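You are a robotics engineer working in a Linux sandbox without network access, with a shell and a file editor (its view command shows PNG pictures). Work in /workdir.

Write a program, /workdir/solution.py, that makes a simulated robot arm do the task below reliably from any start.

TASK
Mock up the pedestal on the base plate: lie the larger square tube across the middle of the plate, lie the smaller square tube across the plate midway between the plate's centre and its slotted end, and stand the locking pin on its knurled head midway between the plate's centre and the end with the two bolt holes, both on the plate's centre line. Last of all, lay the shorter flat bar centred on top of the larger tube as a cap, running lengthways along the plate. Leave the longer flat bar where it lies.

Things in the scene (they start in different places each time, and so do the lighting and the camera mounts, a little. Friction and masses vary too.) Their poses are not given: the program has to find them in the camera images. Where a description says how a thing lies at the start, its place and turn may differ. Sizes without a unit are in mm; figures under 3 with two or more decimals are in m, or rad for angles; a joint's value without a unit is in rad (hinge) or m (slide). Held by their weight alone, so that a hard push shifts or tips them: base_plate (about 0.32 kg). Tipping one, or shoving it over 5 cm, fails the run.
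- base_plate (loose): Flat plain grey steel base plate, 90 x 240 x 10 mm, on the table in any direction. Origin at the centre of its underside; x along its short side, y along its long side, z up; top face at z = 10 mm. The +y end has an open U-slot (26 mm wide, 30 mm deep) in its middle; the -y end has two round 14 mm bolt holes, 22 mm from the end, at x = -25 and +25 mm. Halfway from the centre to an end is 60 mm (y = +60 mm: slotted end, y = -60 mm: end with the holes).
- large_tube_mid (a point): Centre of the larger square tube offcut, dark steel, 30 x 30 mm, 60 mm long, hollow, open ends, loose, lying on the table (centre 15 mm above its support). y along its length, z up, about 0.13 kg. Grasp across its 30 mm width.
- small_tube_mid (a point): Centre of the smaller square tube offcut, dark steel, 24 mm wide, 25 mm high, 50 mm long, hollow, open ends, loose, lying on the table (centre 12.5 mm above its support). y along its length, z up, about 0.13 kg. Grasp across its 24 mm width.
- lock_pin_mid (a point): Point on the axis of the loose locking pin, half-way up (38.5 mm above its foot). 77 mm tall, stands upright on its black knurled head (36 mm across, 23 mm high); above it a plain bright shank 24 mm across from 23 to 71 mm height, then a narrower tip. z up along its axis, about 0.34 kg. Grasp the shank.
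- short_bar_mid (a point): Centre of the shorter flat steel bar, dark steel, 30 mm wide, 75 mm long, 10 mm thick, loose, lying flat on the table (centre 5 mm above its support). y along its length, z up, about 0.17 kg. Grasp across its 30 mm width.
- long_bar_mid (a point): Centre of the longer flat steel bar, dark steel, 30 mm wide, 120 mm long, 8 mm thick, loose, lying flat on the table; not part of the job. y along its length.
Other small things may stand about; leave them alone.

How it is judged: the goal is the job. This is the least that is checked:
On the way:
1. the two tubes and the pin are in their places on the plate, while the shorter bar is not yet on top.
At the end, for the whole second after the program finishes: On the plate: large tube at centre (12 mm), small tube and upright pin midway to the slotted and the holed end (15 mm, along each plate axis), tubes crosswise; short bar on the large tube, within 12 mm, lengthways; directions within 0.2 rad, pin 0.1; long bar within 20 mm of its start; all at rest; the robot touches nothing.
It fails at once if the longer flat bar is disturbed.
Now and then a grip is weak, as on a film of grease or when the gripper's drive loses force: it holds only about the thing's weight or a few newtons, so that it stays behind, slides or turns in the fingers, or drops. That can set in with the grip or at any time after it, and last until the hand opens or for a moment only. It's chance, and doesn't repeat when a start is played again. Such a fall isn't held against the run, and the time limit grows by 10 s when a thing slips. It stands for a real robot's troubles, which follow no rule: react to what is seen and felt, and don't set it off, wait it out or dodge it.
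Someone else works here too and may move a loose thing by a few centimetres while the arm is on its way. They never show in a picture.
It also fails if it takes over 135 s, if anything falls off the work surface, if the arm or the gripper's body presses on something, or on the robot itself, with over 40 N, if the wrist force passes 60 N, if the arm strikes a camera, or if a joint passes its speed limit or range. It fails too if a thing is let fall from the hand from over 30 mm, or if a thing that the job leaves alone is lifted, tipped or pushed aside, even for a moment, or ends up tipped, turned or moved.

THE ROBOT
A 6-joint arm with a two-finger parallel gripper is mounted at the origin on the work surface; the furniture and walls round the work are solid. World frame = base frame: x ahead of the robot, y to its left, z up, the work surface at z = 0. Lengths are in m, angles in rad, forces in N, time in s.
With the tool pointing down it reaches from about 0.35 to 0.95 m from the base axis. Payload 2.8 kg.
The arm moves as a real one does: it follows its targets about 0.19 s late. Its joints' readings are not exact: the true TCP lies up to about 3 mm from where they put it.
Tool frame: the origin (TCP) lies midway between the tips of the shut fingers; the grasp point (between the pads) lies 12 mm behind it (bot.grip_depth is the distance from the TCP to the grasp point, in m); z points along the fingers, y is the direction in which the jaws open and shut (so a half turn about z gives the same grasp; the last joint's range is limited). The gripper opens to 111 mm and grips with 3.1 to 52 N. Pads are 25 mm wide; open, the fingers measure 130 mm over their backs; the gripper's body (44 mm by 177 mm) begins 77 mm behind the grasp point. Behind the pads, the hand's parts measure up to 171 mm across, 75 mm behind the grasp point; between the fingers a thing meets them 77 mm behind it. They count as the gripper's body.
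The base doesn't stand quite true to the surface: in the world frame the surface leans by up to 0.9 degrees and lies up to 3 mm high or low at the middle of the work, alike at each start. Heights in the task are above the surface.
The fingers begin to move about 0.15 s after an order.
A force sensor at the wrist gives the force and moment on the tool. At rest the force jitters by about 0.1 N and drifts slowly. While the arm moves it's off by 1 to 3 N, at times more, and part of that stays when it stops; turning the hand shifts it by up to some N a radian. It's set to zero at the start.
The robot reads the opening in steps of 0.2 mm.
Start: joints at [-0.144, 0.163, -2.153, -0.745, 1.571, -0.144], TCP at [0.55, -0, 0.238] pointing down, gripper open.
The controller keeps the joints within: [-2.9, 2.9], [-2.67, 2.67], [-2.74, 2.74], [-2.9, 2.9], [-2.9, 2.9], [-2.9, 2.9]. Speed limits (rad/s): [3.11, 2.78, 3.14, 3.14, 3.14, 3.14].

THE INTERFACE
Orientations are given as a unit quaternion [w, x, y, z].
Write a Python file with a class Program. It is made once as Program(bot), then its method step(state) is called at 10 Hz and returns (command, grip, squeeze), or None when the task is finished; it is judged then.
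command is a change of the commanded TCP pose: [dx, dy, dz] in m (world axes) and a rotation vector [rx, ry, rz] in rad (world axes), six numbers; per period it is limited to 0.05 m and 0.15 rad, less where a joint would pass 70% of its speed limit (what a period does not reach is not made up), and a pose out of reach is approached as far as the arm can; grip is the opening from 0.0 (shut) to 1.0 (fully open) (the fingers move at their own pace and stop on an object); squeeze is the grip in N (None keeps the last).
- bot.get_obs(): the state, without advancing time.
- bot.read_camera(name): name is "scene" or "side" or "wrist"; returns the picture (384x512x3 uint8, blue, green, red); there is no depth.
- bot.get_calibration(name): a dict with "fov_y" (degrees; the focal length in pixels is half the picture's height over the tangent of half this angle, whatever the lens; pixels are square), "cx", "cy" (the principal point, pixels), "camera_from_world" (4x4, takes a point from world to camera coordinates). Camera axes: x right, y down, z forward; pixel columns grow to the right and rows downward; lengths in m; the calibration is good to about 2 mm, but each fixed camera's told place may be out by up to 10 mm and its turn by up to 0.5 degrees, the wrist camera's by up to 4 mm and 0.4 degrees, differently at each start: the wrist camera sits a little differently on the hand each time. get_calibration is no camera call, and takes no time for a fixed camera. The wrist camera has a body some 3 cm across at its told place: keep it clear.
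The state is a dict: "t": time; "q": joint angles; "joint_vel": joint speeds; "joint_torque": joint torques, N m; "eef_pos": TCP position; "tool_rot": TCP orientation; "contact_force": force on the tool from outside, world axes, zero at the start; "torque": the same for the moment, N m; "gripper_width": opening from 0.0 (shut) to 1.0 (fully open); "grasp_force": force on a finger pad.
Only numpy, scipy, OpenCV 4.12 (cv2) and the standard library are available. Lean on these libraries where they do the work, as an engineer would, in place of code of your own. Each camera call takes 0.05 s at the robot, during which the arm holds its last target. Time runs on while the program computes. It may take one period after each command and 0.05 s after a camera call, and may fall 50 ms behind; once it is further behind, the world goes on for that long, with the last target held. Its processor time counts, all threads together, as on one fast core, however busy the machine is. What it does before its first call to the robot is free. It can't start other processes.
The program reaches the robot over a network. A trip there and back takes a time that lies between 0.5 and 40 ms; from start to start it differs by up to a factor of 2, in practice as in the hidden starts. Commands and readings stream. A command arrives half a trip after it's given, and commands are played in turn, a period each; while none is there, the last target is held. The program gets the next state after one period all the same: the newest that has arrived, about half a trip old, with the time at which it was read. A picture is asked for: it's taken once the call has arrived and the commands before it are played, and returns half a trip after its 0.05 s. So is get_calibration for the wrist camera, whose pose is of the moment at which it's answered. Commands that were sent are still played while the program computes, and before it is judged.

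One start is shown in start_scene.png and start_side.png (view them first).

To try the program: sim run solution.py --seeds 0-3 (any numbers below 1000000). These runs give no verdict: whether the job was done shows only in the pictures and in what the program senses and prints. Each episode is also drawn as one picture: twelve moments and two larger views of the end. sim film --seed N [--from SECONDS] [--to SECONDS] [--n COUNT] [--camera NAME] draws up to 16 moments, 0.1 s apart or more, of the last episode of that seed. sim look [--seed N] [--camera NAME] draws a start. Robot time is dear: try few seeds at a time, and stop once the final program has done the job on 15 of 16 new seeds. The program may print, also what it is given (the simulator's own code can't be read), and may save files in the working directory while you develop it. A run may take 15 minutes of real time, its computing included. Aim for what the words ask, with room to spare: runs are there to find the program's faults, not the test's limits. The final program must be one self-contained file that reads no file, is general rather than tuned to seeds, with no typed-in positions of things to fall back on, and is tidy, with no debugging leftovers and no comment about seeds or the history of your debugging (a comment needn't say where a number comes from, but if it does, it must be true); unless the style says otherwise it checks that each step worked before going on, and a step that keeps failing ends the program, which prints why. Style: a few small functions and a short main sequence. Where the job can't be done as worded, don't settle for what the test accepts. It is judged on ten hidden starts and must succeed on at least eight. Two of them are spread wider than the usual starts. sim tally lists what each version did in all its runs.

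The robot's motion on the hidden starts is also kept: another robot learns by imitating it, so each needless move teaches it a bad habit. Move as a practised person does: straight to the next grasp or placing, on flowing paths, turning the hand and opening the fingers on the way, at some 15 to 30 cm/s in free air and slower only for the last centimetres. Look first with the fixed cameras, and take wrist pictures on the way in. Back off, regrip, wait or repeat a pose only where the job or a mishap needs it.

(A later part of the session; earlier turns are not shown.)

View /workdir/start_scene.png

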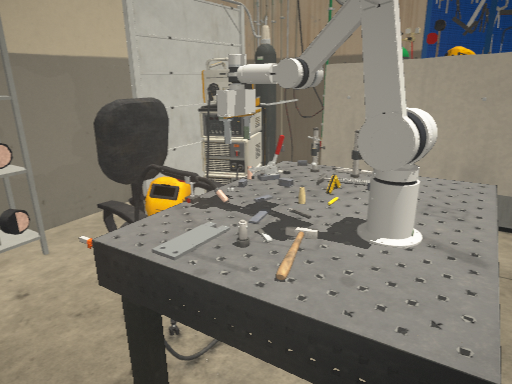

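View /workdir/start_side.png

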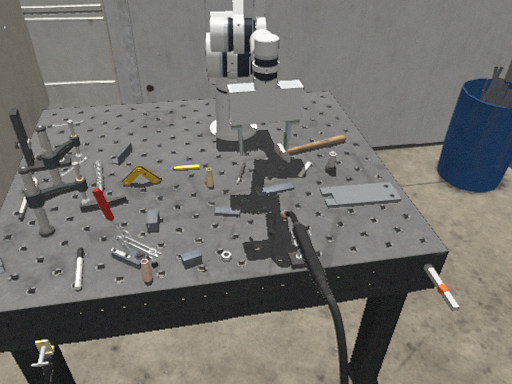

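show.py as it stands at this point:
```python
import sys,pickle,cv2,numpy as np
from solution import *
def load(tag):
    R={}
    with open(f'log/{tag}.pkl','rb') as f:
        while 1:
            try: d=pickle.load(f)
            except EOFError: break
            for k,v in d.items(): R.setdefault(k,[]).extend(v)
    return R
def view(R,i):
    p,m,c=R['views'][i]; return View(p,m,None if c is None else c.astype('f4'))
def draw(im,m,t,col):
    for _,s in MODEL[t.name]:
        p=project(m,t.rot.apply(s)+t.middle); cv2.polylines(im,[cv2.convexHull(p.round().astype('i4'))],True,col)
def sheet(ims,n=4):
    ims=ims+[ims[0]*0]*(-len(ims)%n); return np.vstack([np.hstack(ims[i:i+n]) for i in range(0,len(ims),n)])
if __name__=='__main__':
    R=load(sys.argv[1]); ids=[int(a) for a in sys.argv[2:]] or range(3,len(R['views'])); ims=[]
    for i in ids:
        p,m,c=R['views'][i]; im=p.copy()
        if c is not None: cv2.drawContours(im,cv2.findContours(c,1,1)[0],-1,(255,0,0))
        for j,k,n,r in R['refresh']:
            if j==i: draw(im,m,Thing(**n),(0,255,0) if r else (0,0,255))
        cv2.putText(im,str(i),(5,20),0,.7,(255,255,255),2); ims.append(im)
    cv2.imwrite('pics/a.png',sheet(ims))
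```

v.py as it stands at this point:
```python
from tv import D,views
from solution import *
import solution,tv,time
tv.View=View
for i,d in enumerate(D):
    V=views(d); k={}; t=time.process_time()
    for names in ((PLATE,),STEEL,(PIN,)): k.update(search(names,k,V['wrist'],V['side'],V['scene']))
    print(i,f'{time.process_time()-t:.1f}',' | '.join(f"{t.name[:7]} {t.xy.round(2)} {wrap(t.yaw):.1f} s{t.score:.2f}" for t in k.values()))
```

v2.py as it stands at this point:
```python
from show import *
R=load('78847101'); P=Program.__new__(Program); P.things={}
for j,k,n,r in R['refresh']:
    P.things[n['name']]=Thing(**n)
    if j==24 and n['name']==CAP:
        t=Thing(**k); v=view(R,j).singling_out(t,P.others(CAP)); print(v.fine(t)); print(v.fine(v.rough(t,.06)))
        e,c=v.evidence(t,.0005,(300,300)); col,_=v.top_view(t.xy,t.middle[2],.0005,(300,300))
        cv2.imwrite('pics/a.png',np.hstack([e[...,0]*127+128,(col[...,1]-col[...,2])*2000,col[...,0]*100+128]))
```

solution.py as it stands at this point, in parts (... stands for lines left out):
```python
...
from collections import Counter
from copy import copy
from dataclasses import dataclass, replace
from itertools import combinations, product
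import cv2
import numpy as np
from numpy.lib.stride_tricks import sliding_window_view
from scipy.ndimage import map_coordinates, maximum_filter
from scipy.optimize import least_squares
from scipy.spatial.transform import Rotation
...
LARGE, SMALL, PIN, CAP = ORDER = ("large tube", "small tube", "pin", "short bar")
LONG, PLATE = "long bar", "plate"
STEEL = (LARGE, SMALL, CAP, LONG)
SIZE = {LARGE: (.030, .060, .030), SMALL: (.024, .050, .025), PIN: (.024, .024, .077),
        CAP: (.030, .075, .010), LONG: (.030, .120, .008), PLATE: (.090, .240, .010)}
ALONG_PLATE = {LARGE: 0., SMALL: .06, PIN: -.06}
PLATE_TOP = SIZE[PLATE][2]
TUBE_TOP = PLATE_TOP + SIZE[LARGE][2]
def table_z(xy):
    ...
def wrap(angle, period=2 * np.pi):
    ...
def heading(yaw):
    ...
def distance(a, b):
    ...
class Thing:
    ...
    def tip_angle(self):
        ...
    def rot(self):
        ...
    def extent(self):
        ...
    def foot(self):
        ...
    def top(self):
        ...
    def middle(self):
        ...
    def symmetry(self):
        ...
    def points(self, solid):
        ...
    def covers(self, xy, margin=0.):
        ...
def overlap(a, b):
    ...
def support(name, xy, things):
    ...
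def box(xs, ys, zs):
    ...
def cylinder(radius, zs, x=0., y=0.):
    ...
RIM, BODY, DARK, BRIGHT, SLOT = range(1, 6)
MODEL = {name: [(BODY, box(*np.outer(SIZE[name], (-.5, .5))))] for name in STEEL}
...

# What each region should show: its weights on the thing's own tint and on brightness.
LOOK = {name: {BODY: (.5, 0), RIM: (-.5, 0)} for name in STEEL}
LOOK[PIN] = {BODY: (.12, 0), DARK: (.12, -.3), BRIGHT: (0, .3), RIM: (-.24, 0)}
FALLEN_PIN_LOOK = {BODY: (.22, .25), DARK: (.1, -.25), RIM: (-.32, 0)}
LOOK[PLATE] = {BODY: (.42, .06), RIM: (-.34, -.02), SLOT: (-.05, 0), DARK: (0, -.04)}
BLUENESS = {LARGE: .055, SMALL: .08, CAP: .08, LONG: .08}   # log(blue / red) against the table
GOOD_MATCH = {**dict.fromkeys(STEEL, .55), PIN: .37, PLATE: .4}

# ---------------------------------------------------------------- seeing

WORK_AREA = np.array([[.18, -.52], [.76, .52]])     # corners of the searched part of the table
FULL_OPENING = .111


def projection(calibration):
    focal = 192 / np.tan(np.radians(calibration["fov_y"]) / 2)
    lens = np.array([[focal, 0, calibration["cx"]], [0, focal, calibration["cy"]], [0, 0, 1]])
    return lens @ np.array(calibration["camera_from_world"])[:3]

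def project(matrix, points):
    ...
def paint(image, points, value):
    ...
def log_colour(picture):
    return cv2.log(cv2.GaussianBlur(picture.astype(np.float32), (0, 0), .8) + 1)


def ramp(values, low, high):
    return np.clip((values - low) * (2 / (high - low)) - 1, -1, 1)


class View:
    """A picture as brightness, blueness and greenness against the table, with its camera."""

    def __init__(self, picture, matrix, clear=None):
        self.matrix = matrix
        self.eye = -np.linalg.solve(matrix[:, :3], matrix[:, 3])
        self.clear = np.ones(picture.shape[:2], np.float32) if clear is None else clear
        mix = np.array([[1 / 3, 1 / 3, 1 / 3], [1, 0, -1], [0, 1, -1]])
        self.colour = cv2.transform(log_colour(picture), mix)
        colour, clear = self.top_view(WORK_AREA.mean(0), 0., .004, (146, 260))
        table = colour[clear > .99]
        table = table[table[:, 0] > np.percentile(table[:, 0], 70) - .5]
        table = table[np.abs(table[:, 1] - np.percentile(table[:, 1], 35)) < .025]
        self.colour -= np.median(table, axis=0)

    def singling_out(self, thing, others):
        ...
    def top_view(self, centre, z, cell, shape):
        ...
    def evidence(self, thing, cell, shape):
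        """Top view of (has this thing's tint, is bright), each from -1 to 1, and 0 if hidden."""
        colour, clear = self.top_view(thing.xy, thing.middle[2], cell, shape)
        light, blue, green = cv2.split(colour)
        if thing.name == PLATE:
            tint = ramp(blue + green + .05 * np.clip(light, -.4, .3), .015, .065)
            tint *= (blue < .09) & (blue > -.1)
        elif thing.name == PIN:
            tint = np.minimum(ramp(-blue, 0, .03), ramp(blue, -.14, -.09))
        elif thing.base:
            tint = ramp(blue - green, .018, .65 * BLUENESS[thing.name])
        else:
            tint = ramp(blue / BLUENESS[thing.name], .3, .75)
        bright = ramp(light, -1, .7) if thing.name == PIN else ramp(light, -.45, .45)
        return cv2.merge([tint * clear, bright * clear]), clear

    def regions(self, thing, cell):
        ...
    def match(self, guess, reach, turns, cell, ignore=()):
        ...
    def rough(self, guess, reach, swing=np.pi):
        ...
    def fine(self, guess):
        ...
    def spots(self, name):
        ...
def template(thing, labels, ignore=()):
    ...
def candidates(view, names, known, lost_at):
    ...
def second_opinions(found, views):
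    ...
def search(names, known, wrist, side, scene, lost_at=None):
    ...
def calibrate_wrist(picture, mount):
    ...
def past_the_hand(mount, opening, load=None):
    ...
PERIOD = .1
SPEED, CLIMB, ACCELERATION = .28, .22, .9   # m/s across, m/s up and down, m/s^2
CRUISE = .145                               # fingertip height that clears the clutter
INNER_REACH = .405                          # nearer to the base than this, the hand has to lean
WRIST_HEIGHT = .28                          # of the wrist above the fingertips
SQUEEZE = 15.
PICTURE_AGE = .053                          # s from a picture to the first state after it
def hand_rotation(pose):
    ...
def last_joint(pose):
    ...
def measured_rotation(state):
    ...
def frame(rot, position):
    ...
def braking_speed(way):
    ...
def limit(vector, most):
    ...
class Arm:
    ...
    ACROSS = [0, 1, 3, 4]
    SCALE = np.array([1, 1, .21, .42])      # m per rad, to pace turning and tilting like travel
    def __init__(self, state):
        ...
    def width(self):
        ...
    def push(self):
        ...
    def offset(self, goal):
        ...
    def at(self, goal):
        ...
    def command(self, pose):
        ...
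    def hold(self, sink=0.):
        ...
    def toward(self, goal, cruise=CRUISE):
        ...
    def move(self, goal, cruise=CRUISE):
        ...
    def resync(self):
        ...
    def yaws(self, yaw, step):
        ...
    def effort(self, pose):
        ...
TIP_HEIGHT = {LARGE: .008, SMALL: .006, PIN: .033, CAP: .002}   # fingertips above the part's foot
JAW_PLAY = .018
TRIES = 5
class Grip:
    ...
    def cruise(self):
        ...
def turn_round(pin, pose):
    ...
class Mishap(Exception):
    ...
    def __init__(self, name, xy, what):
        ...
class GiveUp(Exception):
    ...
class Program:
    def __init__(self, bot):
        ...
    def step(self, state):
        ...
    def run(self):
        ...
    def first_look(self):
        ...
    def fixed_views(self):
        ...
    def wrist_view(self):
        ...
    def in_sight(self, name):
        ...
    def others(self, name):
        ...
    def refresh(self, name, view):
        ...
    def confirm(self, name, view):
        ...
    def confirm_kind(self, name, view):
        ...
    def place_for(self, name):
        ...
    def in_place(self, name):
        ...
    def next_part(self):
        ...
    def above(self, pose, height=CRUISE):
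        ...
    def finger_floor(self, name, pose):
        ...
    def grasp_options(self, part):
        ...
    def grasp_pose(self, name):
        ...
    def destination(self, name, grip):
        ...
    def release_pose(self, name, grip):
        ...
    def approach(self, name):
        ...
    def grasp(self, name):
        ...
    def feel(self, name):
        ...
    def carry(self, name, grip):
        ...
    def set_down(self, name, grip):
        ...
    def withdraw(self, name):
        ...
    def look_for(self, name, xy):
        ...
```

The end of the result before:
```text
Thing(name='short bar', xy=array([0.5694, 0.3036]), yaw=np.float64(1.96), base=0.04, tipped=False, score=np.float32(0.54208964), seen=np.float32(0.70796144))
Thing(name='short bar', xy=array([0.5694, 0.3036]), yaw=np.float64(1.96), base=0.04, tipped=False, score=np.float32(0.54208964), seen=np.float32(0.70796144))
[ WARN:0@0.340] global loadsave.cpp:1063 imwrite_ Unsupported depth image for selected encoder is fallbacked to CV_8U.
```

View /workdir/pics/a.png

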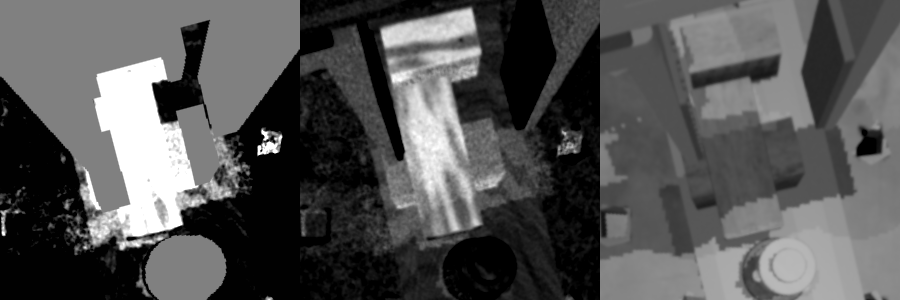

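```bash
cd /workdir; cat > scores.py <<'E'
from show import *
import glob,collections
out=collections.defaultdict(list)
for f in sorted(glob.glob('log/[0-9]*.pkl')):
    tag=f[4:-4]
    if tag in('2331973','78850796','56617991'): continue
    R=load(tag); P=Program.__new__(Program); P.things={}; cache={}
    for a in R['search'][:3]: P.things.update({n:Thing(**t) for n,t in a[1].items()})
    seq=R['refresh']
    for j,k,n,r in seq:
        for jj,kk,nn,rr in seq:
            if jj==j: P.things[nn['name']]=Thing(**nn)
        t=Thing(**n)
        if j not in cache: cache={j:view(R,j)}
        others=[o for o in P.others(t.name) if o.name!=PIN or o.base]
        m=cache[j].singling_out(t,others).fine(t)
        if m.seen>.6 and (r or t.base>.03): out[t.name,t.base>0,t.tipped].append((m.score,distance(m.xy,t.xy)*1000,tag,j))
for k,v in out.items():
    s=np.array([x[0] for x in v]); d=np.array([x[1] for x in v]); print(k,len(s),np.percentile(s,[0,5,25,50]).round(2),'shift',np.percentile(d,[50,90,100]).round(1),min(v)[2:])
E
python3 scores.py; python3 - <<'E'
s=open('solution.py').read()
def rep(a,b):
    global s
    assert a in s,a
    s=s.replace(a,b)
rep('''        table = colour[clear > .99]
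        table = table[table[:, 0] > np.percentile(table[:, 0], 70) - .5]
        table = table[np.abs(table[:, 1] - np.percentile(table[:, 1], 35)) < .025]
        self.colour -= np.median(table, axis=0)
''','''        lit, shadow = table_colours(colour[clear > .99])
        self.colour -= lit
        shade = np.clip(self.colour[..., :1] / shadow[0], 0, 1)
        self.colour[..., 1:] -= shade * shadow[1:]
''')
rep('''class View:''','''def table_colours(samples):
    """The colour of the lit table, and how a shadow changes it."""
    lit = samples[samples[:, 0] > np.percentile(samples[:, 0], 70) - .35]
    lit = np.median(lit[np.abs(lit[:, 1] - np.percentile(lit[:, 1], 35)) < .025], axis=0)
    change = samples - lit
    shadow = change[(change[:, 0] < -.35) & (np.abs(change[:, 1] - .01) < .035)]
    return lit, np.median(shadow, axis=0) if len(shadow) > 80 else np.float32([-.6, .012, .005])


class View:''')
rep('''ramp(blue - green, .018, .65 * BLUENESS[thing.name])''','''ramp(blue - green, *BLUE_ON_PLATE[thing.name])''')
rep("GOOD_MATCH =","BLUE_ON_PLATE = {LARGE: (.018, .036), SMALL: (.02, .05), CAP: (.035, .07)}  # of log(blue / green)\nGOOD_MATCH =")
open('solution.py','w').write(s)
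E
echo; python3 scores.py; python3 v.py
```

```text
('large tube', False, False) 20 [0.69 0.84 0.88 0.91] shift [0.  1.  1.4] ('78847101', 3)
('plate', False, False) 44 [0.58 0.64 0.68 0.72] shift [0.  0.  1.6] ('67337845', 6)
('large tube', True, False) 28 [0.65 0.69 0.78 0.81] shift [0.  0.3 1. ] ('2334669', 14)
('small tube', False, False) 20 [0.79 0.86 0.9  0.91] shift [0.  0.  1.4] ('78847101', 7)
('small tube', True, False) 18 [0.67 0.68 0.79 0.82] shift [0. 0. 0.] ('2334669', 18)
('pin', False, False) 18 [0.45 0.45 0.51 0.55] shift [0. 0. 0.] ('78847101', 11)
('pin', True, False) 9 [0.5  0.5  0.56 0.57] shift [0. 0. 0.] ('44952169', 16)
('short bar', False, False) 14 [0.85 0.86 0.91 0.91] shift [0. 0. 0.] ('78847101', 22)
('short bar', True, False) 7 [0.54 0.59 0.7  0.72] shift [2.  3.1 4.5] ('78847101', 24)
('pin', False, np.True_) 16 [0.51 0.53 0.58 0.59] shift [0.  0.5 1. ] ('67336854', 15)

('large tube', False, False) 20 [0.89 0.9  0.93 0.93] shift [0.  1.  2.2] ('67335968', 4)
('plate', False, False) 43 [0.42 0.52 0.64 0.69] shift [0.  1.6 2.3] ('44941512', 7)
('large tube', True, False) 28 [0.49 0.66 0.79 0.83] shift [0.  1.4 1.4] ('44941512', 7)
('small tube', False, False) 20 [0.85 0.87 0.9  0.9 ] shift [0.  1.4 1.4] ('67337845', 7)
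('small tube', True, False) 18 [0.73 0.74 0.8  0.84] shift [0. 0. 1.] ('2334669', 18)
('pin', False, False) 18 [0.48 0.49 0.53 0.59] shift [0.  1.4 3. ] ('2334669', 11)
('pin', True, False) 9 [0.55 0.56 0.58 0.63] shift [0. 1. 1.] ('44952169', 16)
('short bar', False, False) 14 [0.86 0.87 0.9  0.9 ] shift [0.  1.3 1.4] ('78847101', 22)
('short bar', True, False) 7 [0.54 0.55 0.6  0.64] shift [1.4 8.7 9.4] ('44941512', 21)
('pin', False, np.True_) 16 [0.52 0.58 0.61 0.63] shift [0.  1.8 5. ] ('67336854', 15)
Traceback (most recent call last):
  File "/workdir/v.py", line 7, in <module>
    for names in ((PLATE,),STEEL,(PIN,)): k.update(search(names,k,V['wrist'],V['side'],V['scene']))
                                                   ~~~~~~^^^^^^^^^^^^^^^^^^^^^^^^^^^^^^^^^^^^^^^^^
  File "/workdir/solution.py", line 338, in search
    matches = [m for view in (side, wrist) for m in candidates(view, names, known, lost_at)]
                                                    ~~~~~~~~~~^^^^^^^^^^^^^^^^^^^^^^^^^^^^^
  File "/workdir/solution.py", line 321, in candidates
    found = view.rough(guess, .04 if name in (PLATE, LONG, PIN) else .02)
  File "/workdir/solution.py", line 281, in rough
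    return self.match(guess, reach, step * np.arange(-count, count + 1), cell)
           ~~~~~~~~~~^^^^^^^^^^^^^^^^^^^^^^^^^^^^^^^^^^^^^^^^^^^^^^^^^^^^^^^^^
  File "/workdir/solution.py", line 259, in match
    evidence, clear = self.evidence(guess, cell, shape)
                      ~~~~~~~~~~~~~^^^^^^^^^^^^^^^^^^^^
  File "/workdir/solution.py", line 232, in evidence
    tint = ramp(blue - green, *BLUE_ON_PLATE[thing.name])
                               ~~~~~~~~~~~~~^^^^^^^^^^^^
KeyError: 'long bar'
```

```bash
cd /workdir; cat > v2.py <<'E'
from show import *
ims=[]
for tag,j in (('44941512',7),('44941512',21),('2334669',14),('78847101',24),('67337845',6),('44952169',21)):
    R=load(tag); v=view(R,j); p,m,c=R['views'][j]
    g=lambda x:cv2.applyColorMap(np.clip(x,0,255).astype('u1'),cv2.COLORMAP_TURBO)
    ims.append(np.hstack([p,g((v.colour[...,1]+v.colour[...,2])*1600+40),g((v.colour[...,1]-v.colour[...,2])*2000+40)])[:320])
cv2.imwrite('pics/a.png',np.vstack(ims))
E
python3 v2.py
```

View /workdir/pics/a.png

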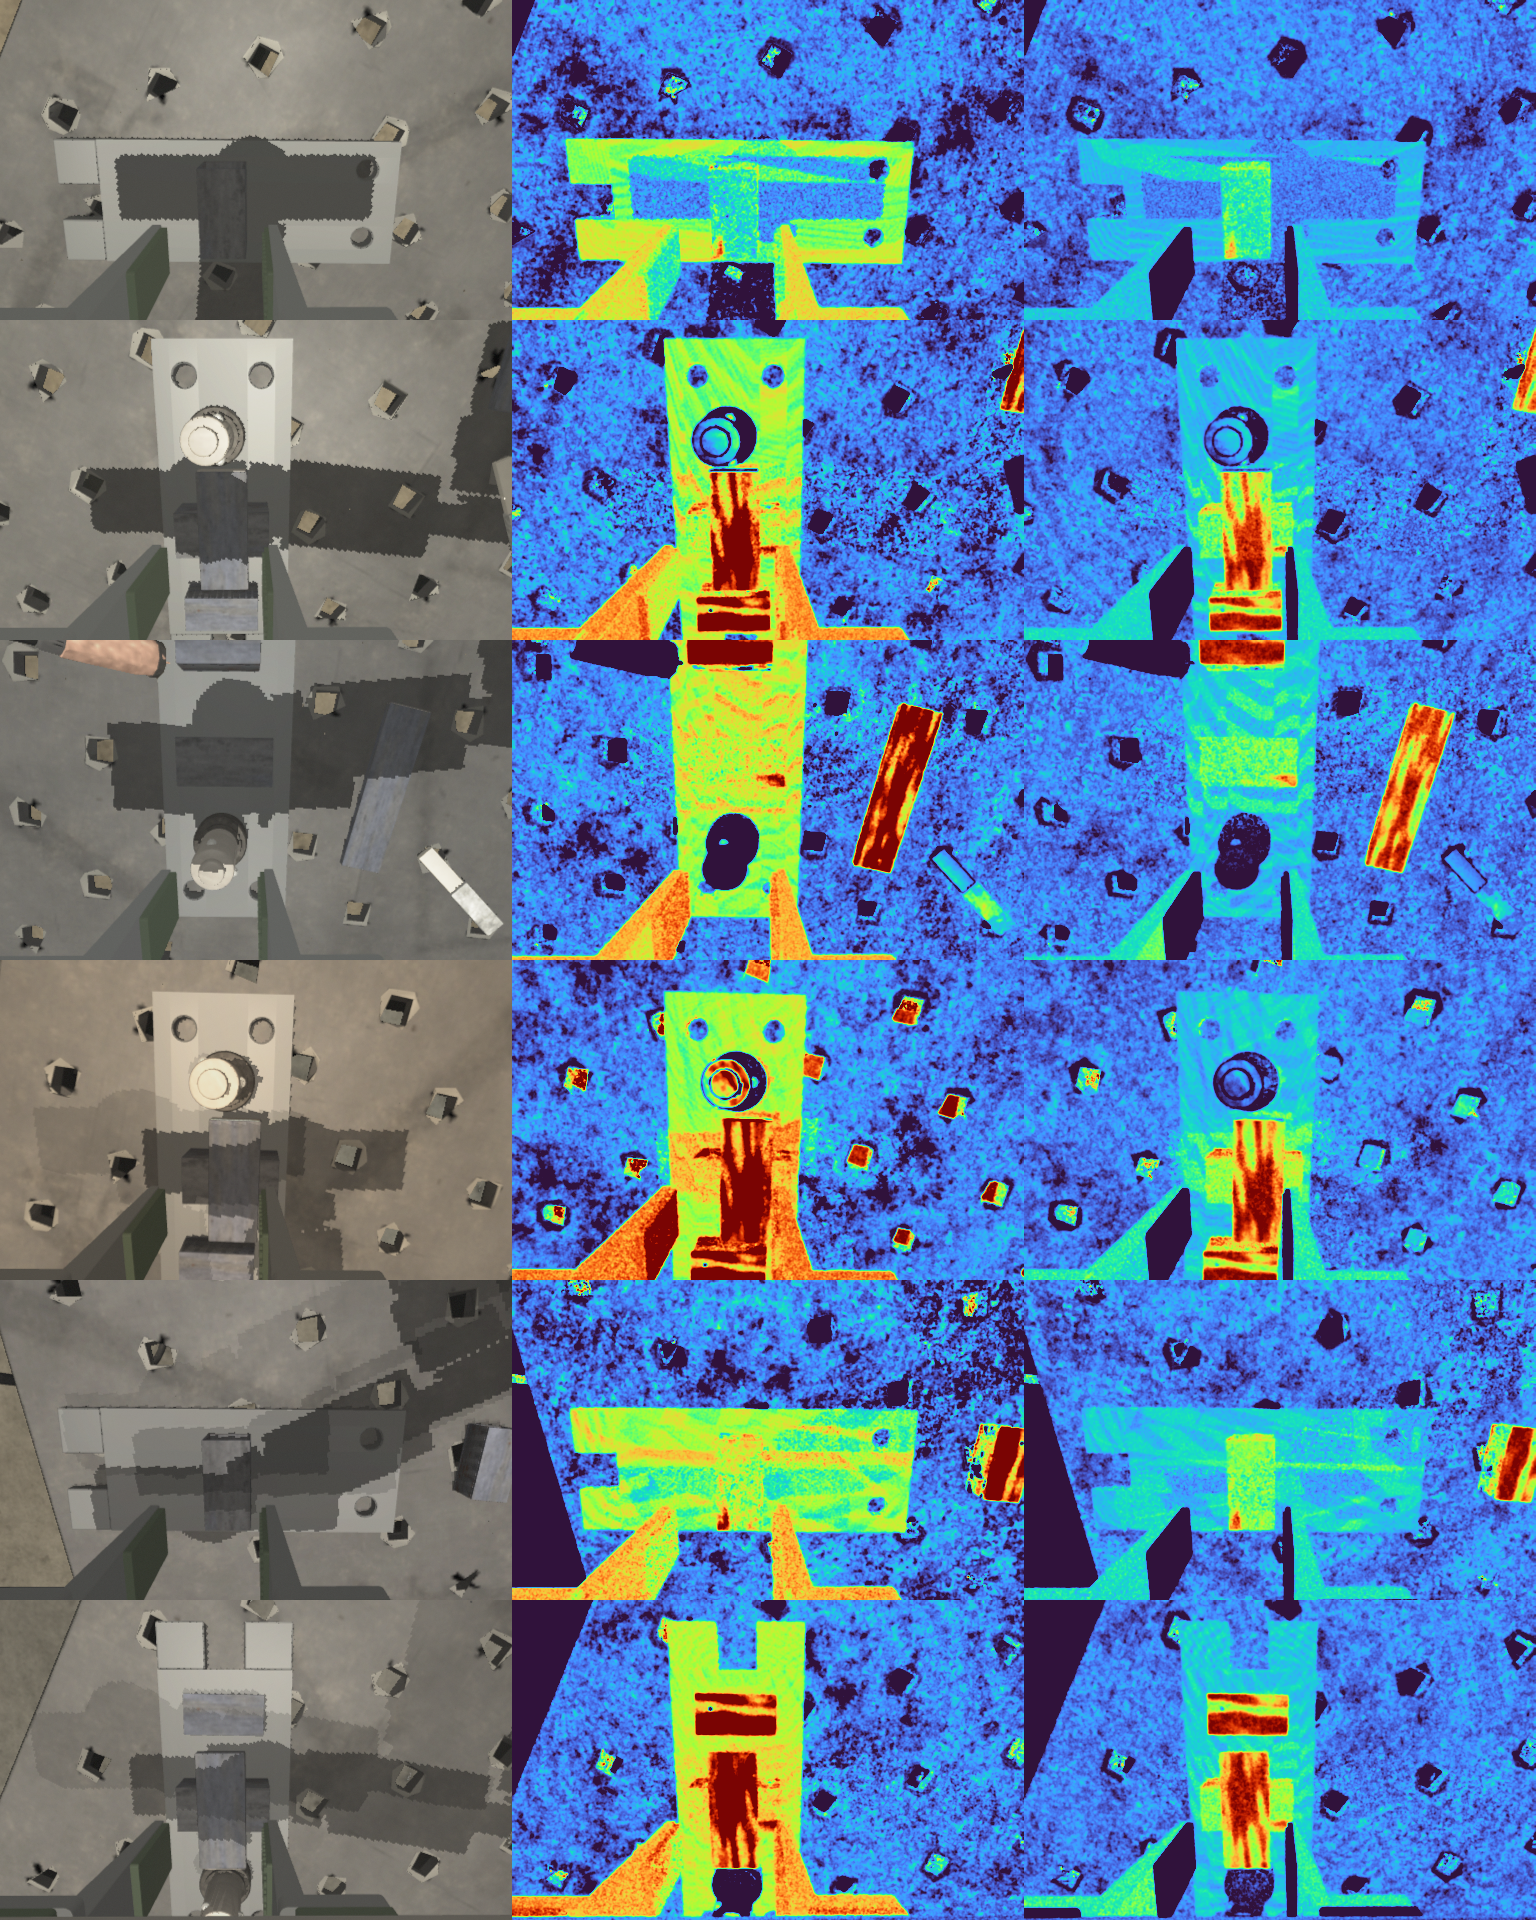

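```bash
cd /workdir; python3 - <<'E'
s=open('solution.py').read()
def rep(a,b):
    global s
    assert a in s,a
    s=s.replace(a,b)
a=s.index("def table_colours"); b=s.index("class View:")
s=s[:a]+'''def table_colour(samples):
    """The colour of the lit table, among samples that also hold shadows and things."""
    lit = samples[samples[:, 0] > np.percentile(samples[:, 0], 70) - .35]
    return np.median(lit[np.abs(lit[:, 1] - np.percentile(lit[:, 1], 35)) < .025], axis=0)


'''+s[b:]
rep('''        lit, shadow = table_colours(colour[clear > .99])
        self.colour -= lit
        shade = np.clip(self.colour[..., :1] / shadow[0], 0, 1)
        self.colour[..., 1:] -= shade * shadow[1:]
''','''        self.colour -= table_colour(colour[clear > .99])
        self.colour[..., 1:] -= np.clip(self.colour[..., :1] / SHADOW[0], 0, 1) * SHADOW[1:]
''')
rep("FULL_OPENING = .111\n","SHADOW = np.float32([-.55, .014, .006])              # what a shadow does to a View's colours\nFULL_OPENING = .111\n")
rep('''BLUE_ON_PLATE = {LARGE: (.018, .036), SMALL: (.02, .05), CAP: (.035, .07)}''','''BLUE_ON_PLATE = {LARGE: (.018, .036), SMALL: (.02, .05), CAP: (.03, .06), LONG: (.03, .06)}''')
open('solution.py','w').write(s)
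E
python3 scores.py; cat > v2.py <<'E'
from show import *
ims=[]
for tag,J in (('44941512',21),('78847101',24),('44952169',21),('44938944',20),('2334669',14),('44941512',7)):
  R=load(tag); P=Program.__new__(Program); P.things={}
  for j,k,n,r in R['refresh']:
    if j<=J: P.things[n['name']]=Thing(**n)
  nm=CAP if J>15 else LARGE
  t=P.things[nm]; v=view(R,J).singling_out(t,P.others(nm)); f=v.fine(t); print(f,f.xy-t.xy)
  e,c=v.evidence(f,.0005,(301,301)); l=v.regions(f,.0005); im=cv2.cvtColor((e[...,0]*127+128).astype('u1'),8)
  cv2.drawContours(im,cv2.findContours((l==BODY).astype('u1'),0,1)[0],-1,(0,0,255),offset=(150-l.shape[1]//2,150-l.shape[0]//2)); ims.append(im)
cv2.imwrite('pics/a.png',np.hstack(ims))
E
python3 v2.py
```

View /workdir/pics/a.png

```text
('large tube', False, False) 20 [0.87 0.88 0.92 0.93] shift [0.  1.4 2.2] ('78847101', 3)
('plate', False, False) 43 [0.46 0.56 0.65 0.69] shift [0.  0.  2.3] ('67337845', 6)
('large tube', True, False) 28 [0.67 0.72 0.78 0.83] shift [0.  1.  1.4] ('2334669', 14)
('small tube', False, False) 20 [0.84 0.86 0.89 0.9 ] shift [0.  1.  1.4] ('67337845', 7)
('small tube', True, False) 18 [0.73 0.74 0.81 0.83] shift [0. 0. 1.] ('2334669', 18)
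('pin', False, False) 18 [0.48 0.49 0.52 0.58] shift [0.  1.4 2. ] ('2334669', 11)
('pin', True, False) 9 [0.56 0.56 0.58 0.61] shift [0. 1. 1.] ('44952169', 16)
('short bar', False, False) 14 [0.87 0.87 0.89 0.91] shift [0.  1.  1.4] ('78847101', 22)
('short bar', True, False) 7 [0.59 0.59 0.65 0.71] shift [1.  5.1 7.3] ('44941512', 21)
('pin', False, np.True_) 16 [0.51 0.57 0.61 0.63] shift [0.  1.6 5. ] ('67336854', 15)
Thing(name='short bar', xy=array([0.5012, 0.307 ]), yaw=np.float64(0.46666666666666673), base=0.04, tipped=False, score=np.float32(0.58799076), seen=np.float32(0.7327746)) [-0.002  0.003]
Thing(name='short bar', xy=array([0.5734, 0.3006]), yaw=np.float64(1.7866666666666668), base=0.04, tipped=False, score=np.float32(0.5987947), seen=np.float32(0.75055456)) [ 0.002 -0.007]
Thing(name='short bar', xy=array([0.6124, 0.3038]), yaw=np.float64(-2.6083333333333334), base=0.04, tipped=False, score=np.float32(0.7776749), seen=np.float32(0.8130975)) [0.    0.001]
Thing(name='short bar', xy=array([0.5284, 0.2226]), yaw=np.float64(-2.58), base=0.04, tipped=False, score=np.float32(0.70968014), seen=np.float32(0.74429697)) [0.001 0.   ]
Thing(name='large tube', xy=array([0.51133333, 0.118     ]), yaw=np.float64(-1.4733703398717704), base=0.01, tipped=False, score=np.float32(0.6743262), seen=np.float32(1.0)) [-0.001  0.   ]
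Thing(name='large tube', xy=array([0.5032, 0.303 ]), yaw=np.float64(2.112462993461563), base=0.01, tipped=False, score=np.float32(0.76072896), seen=np.float32(1.0)) [0. 0.]
```

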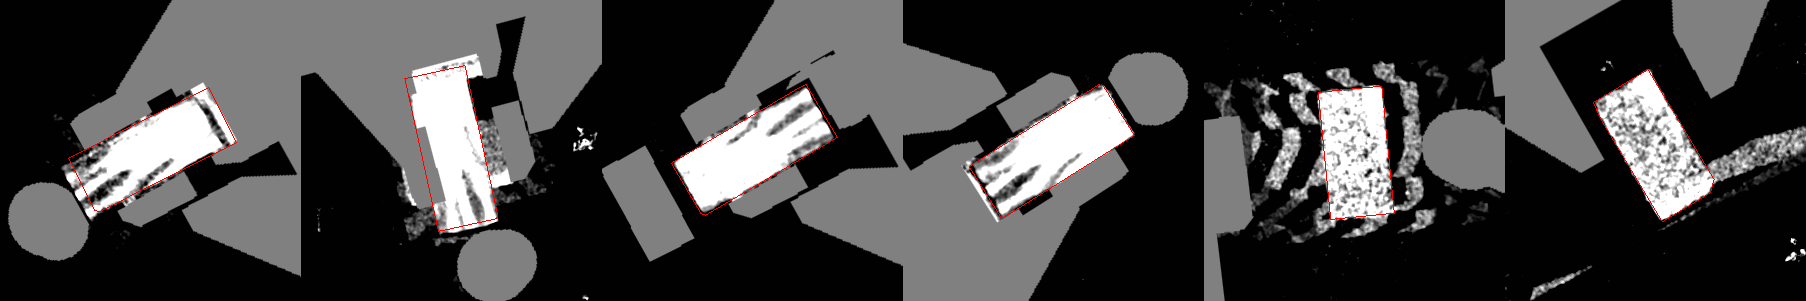

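```bash
cd /workdir; python3 - <<'E'
s=open('solution.py').read()
def rep(a,b):
    global s
    assert a in s,a
    s=s.replace(a,b)
import re
s=re.sub(r"BLUE_ON_PLATE = .*\n","",s)
rep("ramp(blue - green, *BLUE_ON_PLATE[thing.name])","ramp(blue - green, .016, .62 * BLUENESS[thing.name])")
rep("np.clip(light, -.4, .3)","np.clip(light, -.1, .3)")
open('solution.py','w').write(s)
E
python3 scores.py; python3 v.py; python3 mkdev.py; sim run dev.py --seeds 12-17 > out.txt; grep -v -E "^ +[0-9.]+ v[0-9]+ True|search \[2," out.txt
```

```text
('large tube', False, False) 20 [0.87 0.88 0.92 0.93] shift [0.  1.4 2.2] ('78847101', 3)
('plate', False, False) 43 [0.56 0.64 0.68 0.72] shift [0.  0.  1.6] ('67337845', 6)
('large tube', True, False) 28 [0.67 0.7  0.78 0.81] shift [0.  1.  1.4] ('2334669', 14)
('small tube', False, False) 20 [0.84 0.86 0.89 0.9 ] shift [0.  1.  1.4] ('67337845', 7)
('small tube', True, False) 18 [0.69 0.7  0.78 0.81] shift [0. 0. 1.] ('2334669', 18)
('pin', False, False) 18 [0.48 0.49 0.52 0.58] shift [0.  1.4 2. ] ('2334669', 11)
('pin', True, False) 9 [0.56 0.56 0.58 0.61] shift [0. 1. 1.] ('44952169', 16)
('short bar', False, False) 14 [0.87 0.87 0.89 0.91] shift [0.  1.  1.4] ('78847101', 22)
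('short bar', True, False) 7 [0.49 0.53 0.68 0.72] shift [2.  4.7 6.3] ('78847101', 24)
('pin', False, np.True_) 16 [0.51 0.57 0.61 0.63] shift [0.  1.6 5. ] ('67336854', 15)
0 1.0 plate [0.51 0.12] -3.0 s0.67 | large t [0.37 0.26] 0.6 s0.76 | small t [ 0.55 -0.25] 0.9 s0.75 | short b [ 0.48 -0.09] 0.2 s0.83 | long ba [0.4  0.13] -0.1 s0.89 | pin [ 0.37 -0.29] 0.0 s0.51
1 0.9 plate [0.63 0.33] 2.8 s0.72 | large t [ 0.51 -0.04] -0.8 s0.88 | small t [0.38 0.27] -1.1 s0.78 | short b [ 0.56 -0.22] 0.8 s0.84 | long ba [0.38 0.11] 0.3 s0.76 | pin [ 0.51 -0.29] 0.0 s0.51
2 1.0 plate [0.51 0.31] 0.5 s0.70 | large t [0.4  0.28] 0.4 s0.85 | small t [ 0.49 -0.13] -1.3 s0.72 | short b [ 0.45 -0.3 ] 0.4 s0.70 | long ba [0.39 0.09] 0.3 s0.90 | pin [ 0.58 -0.24] 0.0 s0.63
3 1.2 plate [0.52 0.22] -2.6 s0.72 | large t [ 0.51 -0.16] 1.3 s0.82 | small t [0.36 0.42] 1.1 s0.79 | short b [0.44 0.04] 0.0 s0.84 | long ba [0.36 0.08] 0.2 s0.73 | pin [ 0.6 -0.2] 0.0 s0.64
4 1.8 plate [0.6 0.3] -2.6 s0.70 | large t [ 0.56 -0.2 ] 0.1 s0.85 | small t [ 0.44 -0.14] 1.2 s0.60 | short b [ 0.56 -0.29] 1.6 s0.84 | long ba [0.37 0.06] 0.3 s0.86 | pin [0.42 0.25] 0.0 s0.59
5 1.4 plate [0.55 0.16] -1.4 s0.71 | large t [ 0.5  -0.27] 0.3 s0.85 | small t [ 0.42 -0.25] -0.9 s0.75 | short b [0.33 0.41] 0.3 s0.76 | long ba [0.39 0.05] 0.5 s0.84 | pin [ 0.53 -0.17] 0.0 s0.64
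6 1.1 plate [0.57 0.2 ] -0.8 s0.74 | large t [ 0.47 -0.09] 1.4 s0.82 | small t [ 0.65 -0.2 ] -0.9 s0.79 | short b [0.47 0.03] 0.8 s0.82 | long ba [0.38 0.09] 0.2 s0.86 | pin [0.45 0.32] 0.0 s0.60
7 0.9 plate [0.61 0.27] -1.7 s0.64 | large t [ 0.48 -0.12] 0.1 s0.87 | small t [0.43 0.29] 0.0 s0.53 | short b [ 0.43 -0.27] 0.8 s0.81 | long ba [0.41 0.07] 0.0 s0.89 | pin [ 0.5 -0.2] 0.0 s0.61
8 1.1 plate [0.56 0.31] 1.8 s0.59 | large t [0.33 0.36] -1.4 s0.72 | small t [ 0.4  -0.18] 1.4 s0.68 | short b [ 0.41 -0.26] 0.0 s0.81 | long ba [0.36 0.07] -0.6 s0.81 | pin [ 0.46 -0.11] 0.0 s0.52
9 1.0 plate [0.6  0.25] 1.7 s0.61 | large t [ 0.5  -0.32] -1.3 s0.82 | small t [ 0.38 -0.28] -1.1 s0.69 | short b [ 0.49 -0.09] -1.1 s0.85 | long ba [0.42 0.12] 0.5 s0.87 | pin [0.36 0.28] 0.0 s0.58
10 1.0 plate [0.56 0.22] -2.2 s0.66 | large t [0.29 0.31] -1.4 s0.73 | small t [ 0.46 -0.1 ] 0.7 s0.61 | short b [ 0.34 -0.24] -0.5 s0.69 | long ba [0.36 0.12] -0.2 s0.80 | pin [ 0.48 -0.22] 0.0 s0.56
11 1.0 plate [0.46 0.15] -3.0 s0.76 | large t [0.36 0.4 ] 0.2 s0.86 | small t [ 0.42 -0.32] 0.9 s0.68 | short b [ 0.6  -0.27] -1.0 s0.86 | long ba [0.36 0.06] 0.3 s0.83 | pin [ 0.55 -0.06] 0.0 s0.54
seed 12: ran (33.69 s, 0.74 s of it while the program computed)
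  peaks (forces smoothed over 0.04 s; joint_speed as a share of its limit): {'wrist_N': 10.66, 'joint_speed': 0.38}
  printed:
    log 8037537
     32.1 v17 None KEPT large tube [452.  353.2] yaw -0.47 base 0.01 s0.90/1.00 d0 err [ 0.4 -2.6] -0.02 8ms
     32.1 v17 None KEPT small tube [504.2 327.6] yaw -0.48 base 0.01 s0.83/1.00 d0 err [-1.5 -2.1] -0.03 8ms
    The pedestal is built.
seed 13: ran (32.57 s, 1.02 s of it while the program computed)
  peaks (forces smoothed over 0.04 s; joint_speed as a share of its limit): {'wrist_N': 14.08, 'joint_speed': 0.42}; upsets: ['large_tube was moved 32 mm at 1.9 s']
  printed:
    log 7996883
     28.6 v17 None KEPT large tube [593. 161.] yaw 0.09 base 0.01 s0.77/0.99 d0 err [3.2 6.6] 0.04 8ms
     30.8 v18 None KEPT large tube [593. 161.] yaw 0.09 base 0.01 s0.77/0.99 d0 err [1.6 6.6] 0.02 8ms
     30.8 v18 None KEPT pin [535.5 153.8] yaw 0.06 base 0.01 s0.55/1.00 d0 err [4.  3.6] -0.01 4ms
    The pedestal is built.
seed 14: ran (33.76 s, 0.7 s of it while the program computed)
  peaks (forces smoothed over 0.04 s; joint_speed as a share of its limit): {'wrist_N': 11.51, 'joint_speed': 0.32}
  printed:
    log 8015898
     32.2 v17 None KEPT large tube [556.8 210.6] yaw -2.44 base 0.01 s0.69/0.81 d0 err [5.2 0. ] 0.01 8ms
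     32.2 v17 None KEPT small tube [507.9 174. ] yaw -2.43 base 0.01 s0.72/1.00 d0 err [2.6 1.6] 0.02 8ms
    The pedestal is built.
seed 15: ran (32.65 s, 1.18 s of it while the program computed)
  peaks (forces smoothed over 0.04 s; joint_speed as a share of its limit): {'wrist_N': 12.11, 'joint_speed': 0.39}
  printed:
    log 8001820
     28.7 v15 None KEPT plate [552.  326.4] yaw -2.86 base 0.00 s0.69/0.73 d0  16ms
     28.7 v15 None KEPT large tube [554.6 328.6] yaw -1.27 base 0.01 s0.87/1.00 d0 err [2.6 2.2] 0.02 4ms
     31.0 v16 None KEPT large tube [554.6 328.6] yaw -1.27 base 0.01 s0.87/1.00 d0 err [2.6 2.2] 0.02 4ms
     31.0 v16 None KEPT pin [539.5 385.6] yaw -1.29 base 0.01 s0.63/0.99 d0 err [4.2 1.6] 0.00 4ms
    The pedestal is built.
seed 16: ran (31.76 s, 1.43 s of it while the program computed)
  peaks (forces smoothed over 0.04 s; joint_speed as a share of its limit): {'wrist_N': 17.76, 'joint_speed': 0.41}; upsets: ['large_tube was moved 20 mm at 2.0 s']
  printed:
    log 11230534
     30.2 v18 None KEPT large tube [556.4 119. ] yaw 0.58 base 0.01 s0.80/1.00 d0 err [0.4 0.4] -0.02 8ms
     30.2 v18 None KEPT pin [505.2  83.6] yaw 0.61 base 0.01 s0.56/1.00 d0 err [-1.3 -1.1] 0.01 0ms
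    The pedestal is built.
seed 17: ran (36.78 s, 1.12 s of it while the program computed)
  peaks (forces smoothed over 0.04 s; joint_speed as a share of its limit): {'wrist_N': 10.59, 'joint_speed': 0.36}
  printed:
    log 11230939
     32.9 v16 None KEPT large tube [594.4 293.4] yaw 0.71 base 0.01 s0.81/0.98 d0 err [ 1.  -0.6] -0.03 4ms
     35.1 v17 None KEPT large tube [594.4 293.4] yaw 0.71 base 0.01 s0.81/0.98 d0 err [ 1.  -0.6] -0.03 8ms
     35.1 v17 None KEPT pin [551.1 253.5] yaw 0.74 base 0.01 s0.53/1.00 d0 err [2. 0.] 0.00 4ms
    The pedestal is built.
seed 12 drawn, picture: /workdir/pics/film_37_12.png
seed 13 drawn, picture: /workdir/pics/film_37_13.png
seed 14 drawn, picture: /workdir/pics/film_37_14.png
seed 15 drawn, picture: /workdir/pics/film_37_15.png
seed 16 drawn, picture: /workdir/pics/film_37_16.png
seed 17 drawn, picture: /workdir/pics/film_37_17.png
6 run
```

```bash
cd /workdir; awk '/^seed 13: ran/,/^seed 15: ran/' out.txt | grep -E "plate|err|seed" | cut -c1-130; python3 show.py 7996883 5 6 9 10 13 14 17 18
cat > margins.py <<'E'
from show import *
import glob,solution,tv
tv.View=View
sets=[]
for i,d in enumerate(tv.D): V=tv.views(d); sets.append((f'D{i}',V['wrist'],V['side'],V['scene']))
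seen=set()
for f in sorted(glob.glob('log/[0-9]*.pkl')):
    R=load(f[4:-4]); key=tuple(R['views'][0][1].ravel().round(4))
    if key in seen or any(np.allclose(R['views'][0][1],s[2].matrix) for s in sets): continue
    seen.add(key); sets.append((f[4:-4],view(R,2),view(R,0),view(R,1)))
so=solution.second_opinions; L=[]
def f(m,v): r=so(m,v); L.append(r); return r
solution.second_opinions=f
for tag,*V in sets:
    k={}; L.clear(); o=[]
    for names in ((PLATE,),STEEL,(PIN,)): k.update(search(names,k,*V))
    for n,t in k.items():
        free=[r.score for r in L if r.name==n and (distance(r.xy,t.xy)>.04) and not any(overlap(r,x) for x in k.values() if x.name!=PLATE)]
        o.append(f"{n[:7]} {t.score:.2f}/{max(free,default=0):.2f}")
    t=k[PLATE]; fl=V[1].fine(V[1].rough(replace(t,yaw=t.yaw+np.pi),.02,.1)).score/V[1].fine(V[1].rough(t,.02,.1)).score
    print(tag,*o,f'flip {fl:.2f}')
E
python3 margins.py
```

View /workdir/pics/a.png

```text
seed 13: ran (32.57 s, 1.02 s of it while the program computed)
    search [2, 0, 1] 0.10s plate [593.  152.8] yaw -1.50 base 0.00 s0.72/0.00
     6.7 v5 True plate [593. 156.] yaw -1.50 base 0.00 s0.79/0.84 d3  16ms
     9.1 v6 True plate [593.  152.8] yaw -1.51 base 0.00 s0.57/0.83 d3  40ms
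     9.1 v6 True large tube [595. 159.] yaw 0.07 base 0.01 s0.70/1.00 d4 err [2.  6.2] 0.01 24ms
     15.8 v9 True plate [593.  162.4] yaw -1.44 base 0.00 s0.63/0.45 d10  60ms
     18.2 v10 True plate [591.4 157.6] yaw -1.50 base 0.00 s0.66/0.81 d5  16ms
     18.2 v10 True small tube [653.5 171.2] yaw 0.13 base 0.01 s0.80/0.99 d1 err [2.2 9.4] 0.06 4ms
     18.2 v10 True large tube [593. 161.] yaw 0.09 base 0.01 s0.77/0.99 d3 err [1.6 3.4] 0.02 4ms
     22.1 v13 True plate [591.4 154.4] yaw -1.51 base 0.00 s0.76/0.71 d3  12ms
     24.4 v14 True plate [593. 156.] yaw -1.50 base 0.00 s0.64/0.56 d2  12ms
     24.4 v14 True pin [535.5 153.8] yaw 0.06 base 0.01 s0.55/1.00 d5 err [2.4 2. ] -0.01 4ms
     24.4 v14 True KEPT large tube [593. 161.] yaw 0.09 base 0.01 s0.77/0.99 d0 err [0. 5.] 0.02 8ms
     24.4 v14 True small tube [657.5 171.2] yaw 0.13 base 0.01 s0.77/0.99 d4 err [ 4.6 11. ] 0.06 4ms
     28.6 v17 True plate [589.8 154.4] yaw -1.52 base 0.00 s0.75/0.50 d4  12ms
     28.6 v17 None KEPT large tube [593. 161.] yaw 0.09 base 0.01 s0.77/0.99 d0 err [3.2 6.6] 0.04 8ms
     30.8 v18 True plate [591.4 154.4] yaw -1.50 base 0.00 s0.72/0.48 d2  16ms
     30.8 v18 True short bar [596. 161.] yaw -1.54 base 0.04 s0.77/0.85 d3 err [3. 0.] -0.04 4ms
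     30.8 v18 None KEPT large tube [593. 161.] yaw 0.09 base 0.01 s0.77/0.99 d0 err [1.6 6.6] 0.02 8ms
     30.8 v18 True small tube [654.5 169.2] yaw 0.11 base 0.01 s0.84/1.00 d4 err [ 3.2 10.6] 0.04 4ms
     30.8 v18 None KEPT pin [535.5 153.8] yaw 0.06 base 0.01 s0.55/1.00 d0 err [4.  3.6] -0.01 4ms
seed 14: ran (33.76 s, 0.7 s of it while the program computed)
    search [2, 0, 1] 0.19s plate [558.  202.6] yaw 2.24 base 0.00 s0.58/0.00
     6.0 v4 True plate [554.8 210.6] yaw 2.25 base 0.00 s0.75/0.90 d9  52ms
     8.5 v5 True plate [553.2 212.2] yaw 2.26 base 0.00 s0.56/0.82 d2  56ms
     8.5 v5 True large tube [555.8 210.6] yaw -2.48 base 0.01 s0.75/1.00 d1 err [ 2.6 -1.6] -0.03 8ms
     14.5 v8 True KEPT plate [553.2 212.2] yaw 2.26 base 0.00 s0.56/0.82 d0  24ms
     16.8 v9 True plate [553.2 212.2] yaw 2.25 base 0.00 s0.61/0.69 d0  24ms
     16.8 v9 True small tube [508.9 174. ] yaw -2.45 base 0.01 s0.75/0.98 d2 err [ 2.4 -0.5] 0.01 8ms
     16.8 v9 True KEPT large tube [555.8 210.6] yaw -2.48 base 0.01 s0.75/1.00 d0 err [ 2.6 -1.6] -0.02 8ms
     21.1 v12 True plate [553.2 212.2] yaw 2.26 base 0.00 s0.66/0.61 d0  20ms
     23.4 v13 True plate [551.6 210.6] yaw 2.26 base 0.00 s0.62/0.73 d2  20ms
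     23.4 v13 True pin [600.5 249.4] yaw -2.45 base 0.01 s0.52/1.00 d1 err [2.6 0.6] 0.00 8ms
     23.4 v13 True large tube [555.8 210.6] yaw -2.46 base 0.01 s0.82/0.98 d0 err [4.2 0. ] -0.01 4ms
     23.4 v13 True small tube [507.9 174. ] yaw -2.43 base 0.01 s0.72/1.00 d1 err [2.6 1.6] 0.02 20ms
     30.1 v16 True KEPT plate [551.6 210.6] yaw 2.26 base 0.00 s0.62/0.73 d0  20ms
     30.1 v16 True large tube [556.8 210.6] yaw -2.44 base 0.01 s0.69/0.81 d1 err [5.2 0. ] 0.01 24ms
     32.2 v17 True KEPT plate [551.6 210.6] yaw 2.26 base 0.00 s0.62/0.73 d0  24ms
     32.2 v17 True short bar [554.8 207.6] yaw 2.24 base 0.04 s0.67/0.73 d4 err [-2. -3.] -0.02 24ms
     32.2 v17 None KEPT large tube [556.8 210.6] yaw -2.44 base 0.01 s0.69/0.81 d0 err [5.2 0. ] 0.01 8ms
     32.2 v17 None KEPT small tube [507.9 174. ] yaw -2.43 base 0.01 s0.72/1.00 d0 err [2.6 1.6] 0.02 8ms
     32.2 v17 True pin [599.5 250.4] yaw -2.45 base 0.01 s0.49/0.99 d1 err [1.6 1.6] 0.00 4ms
seed 15: ran (32.65 s, 1.18 s of it while the program computed)
D0 plate 0.67/0.00 large t 0.76/0.00 small t 0.75/0.00 short b 0.83/0.41 long ba 0.89/0.42 pin 0.51/0.29 flip 0.78
D1 plate 0.72/0.00 large t 0.88/0.00 small t 0.78/0.00 short b 0.84/0.41 long ba 0.76/0.45 pin 0.51/0.28 flip 0.84
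D2 plate 0.70/0.00 large t 0.85/0.00 small t 0.72/0.00 short b 0.70/0.30 long ba 0.90/0.41 pin 0.63/0.29 flip 0.83
D3 plate 0.72/0.00 large t 0.82/0.00 small t 0.79/0.00 short b 0.84/0.29 long ba 0.73/0.43 pin 0.64/0.34 flip 0.86
D4 plate 0.70/0.00 large t 0.85/0.26 small t 0.60/0.26 short b 0.84/0.38 long ba 0.86/0.49 pin 0.59/0.30 flip 0.83
D5 plate 0.71/0.00 large t 0.85/0.35 small t 0.75/0.32 short b 0.76/0.00 long ba 0.84/0.44 pin 0.64/0.31 flip 0.79
D6 plate 0.74/0.00 large t 0.82/0.40 small t 0.79/0.00 short b 0.82/0.46 long ba 0.86/0.41 pin 0.60/0.34 flip 0.86
D7 plate 0.64/0.00 large t 0.87/0.41 small t 0.53/0.45 short b 0.81/0.44 long ba 0.89/0.39 pin 0.61/0.27 flip 0.84
D8 plate 0.59/0.00 large t 0.72/0.32 small t 0.68/0.43 short b 0.81/0.43 long ba 0.81/0.37 pin 0.52/0.26 flip 0.79
D9 plate 0.61/0.00 large t 0.82/0.40 small t 0.69/0.39 short b 0.85/0.45 long ba 0.87/0.31 pin 0.58/0.27 flip 0.77
D10 plate 0.66/0.00 large t 0.73/0.29 small t 0.61/0.39 short b 0.69/0.00 long ba 0.80/0.33 pin 0.56/0.32 flip 0.83
D11 plate 0.76/0.00 large t 0.86/0.38 small t 0.68/0.44 short b 0.86/0.36 long ba 0.83/0.38 pin 0.54/0.32 flip 0.86
11230534 plate 0.65/0.00 large t 0.81/0.00 small t 0.83/0.00 short b 0.76/0.49 long ba 0.88/0.40 pin 0.56/0.34 flip 0.76
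11230939 plate 0.61/0.00 large t 0.82/0.00 small t 0.84/0.45 short b 0.87/0.38 long ba 0.84/0.00 pin 0.51/0.31 flip 0.85
7996883 plate 0.72/0.00 large t 0.78/0.38 small t 0.68/0.44 short b 0.83/0.00 long ba 0.90/0.00 pin 0.60/0.34 flip 0.80
8001820 plate 0.72/0.00 large t 0.84/0.26 small t 0.85/0.18 short b 0.83/0.47 long ba 0.85/0.49 pin 0.58/0.28 flip 0.85
8015898 plate 0.58/0.00 large t 0.84/0.00 small t 0.60/0.00 short b 0.71/0.40 long ba 0.89/0.41 pin 0.57/0.26 flip 0.83
8037537 plate 0.76/0.00 large t 0.74/0.35 small t 0.85/0.40 short b 0.80/0.39 long ba 0.90/0.41 pin 0.49/0.33 flip 0.84
```

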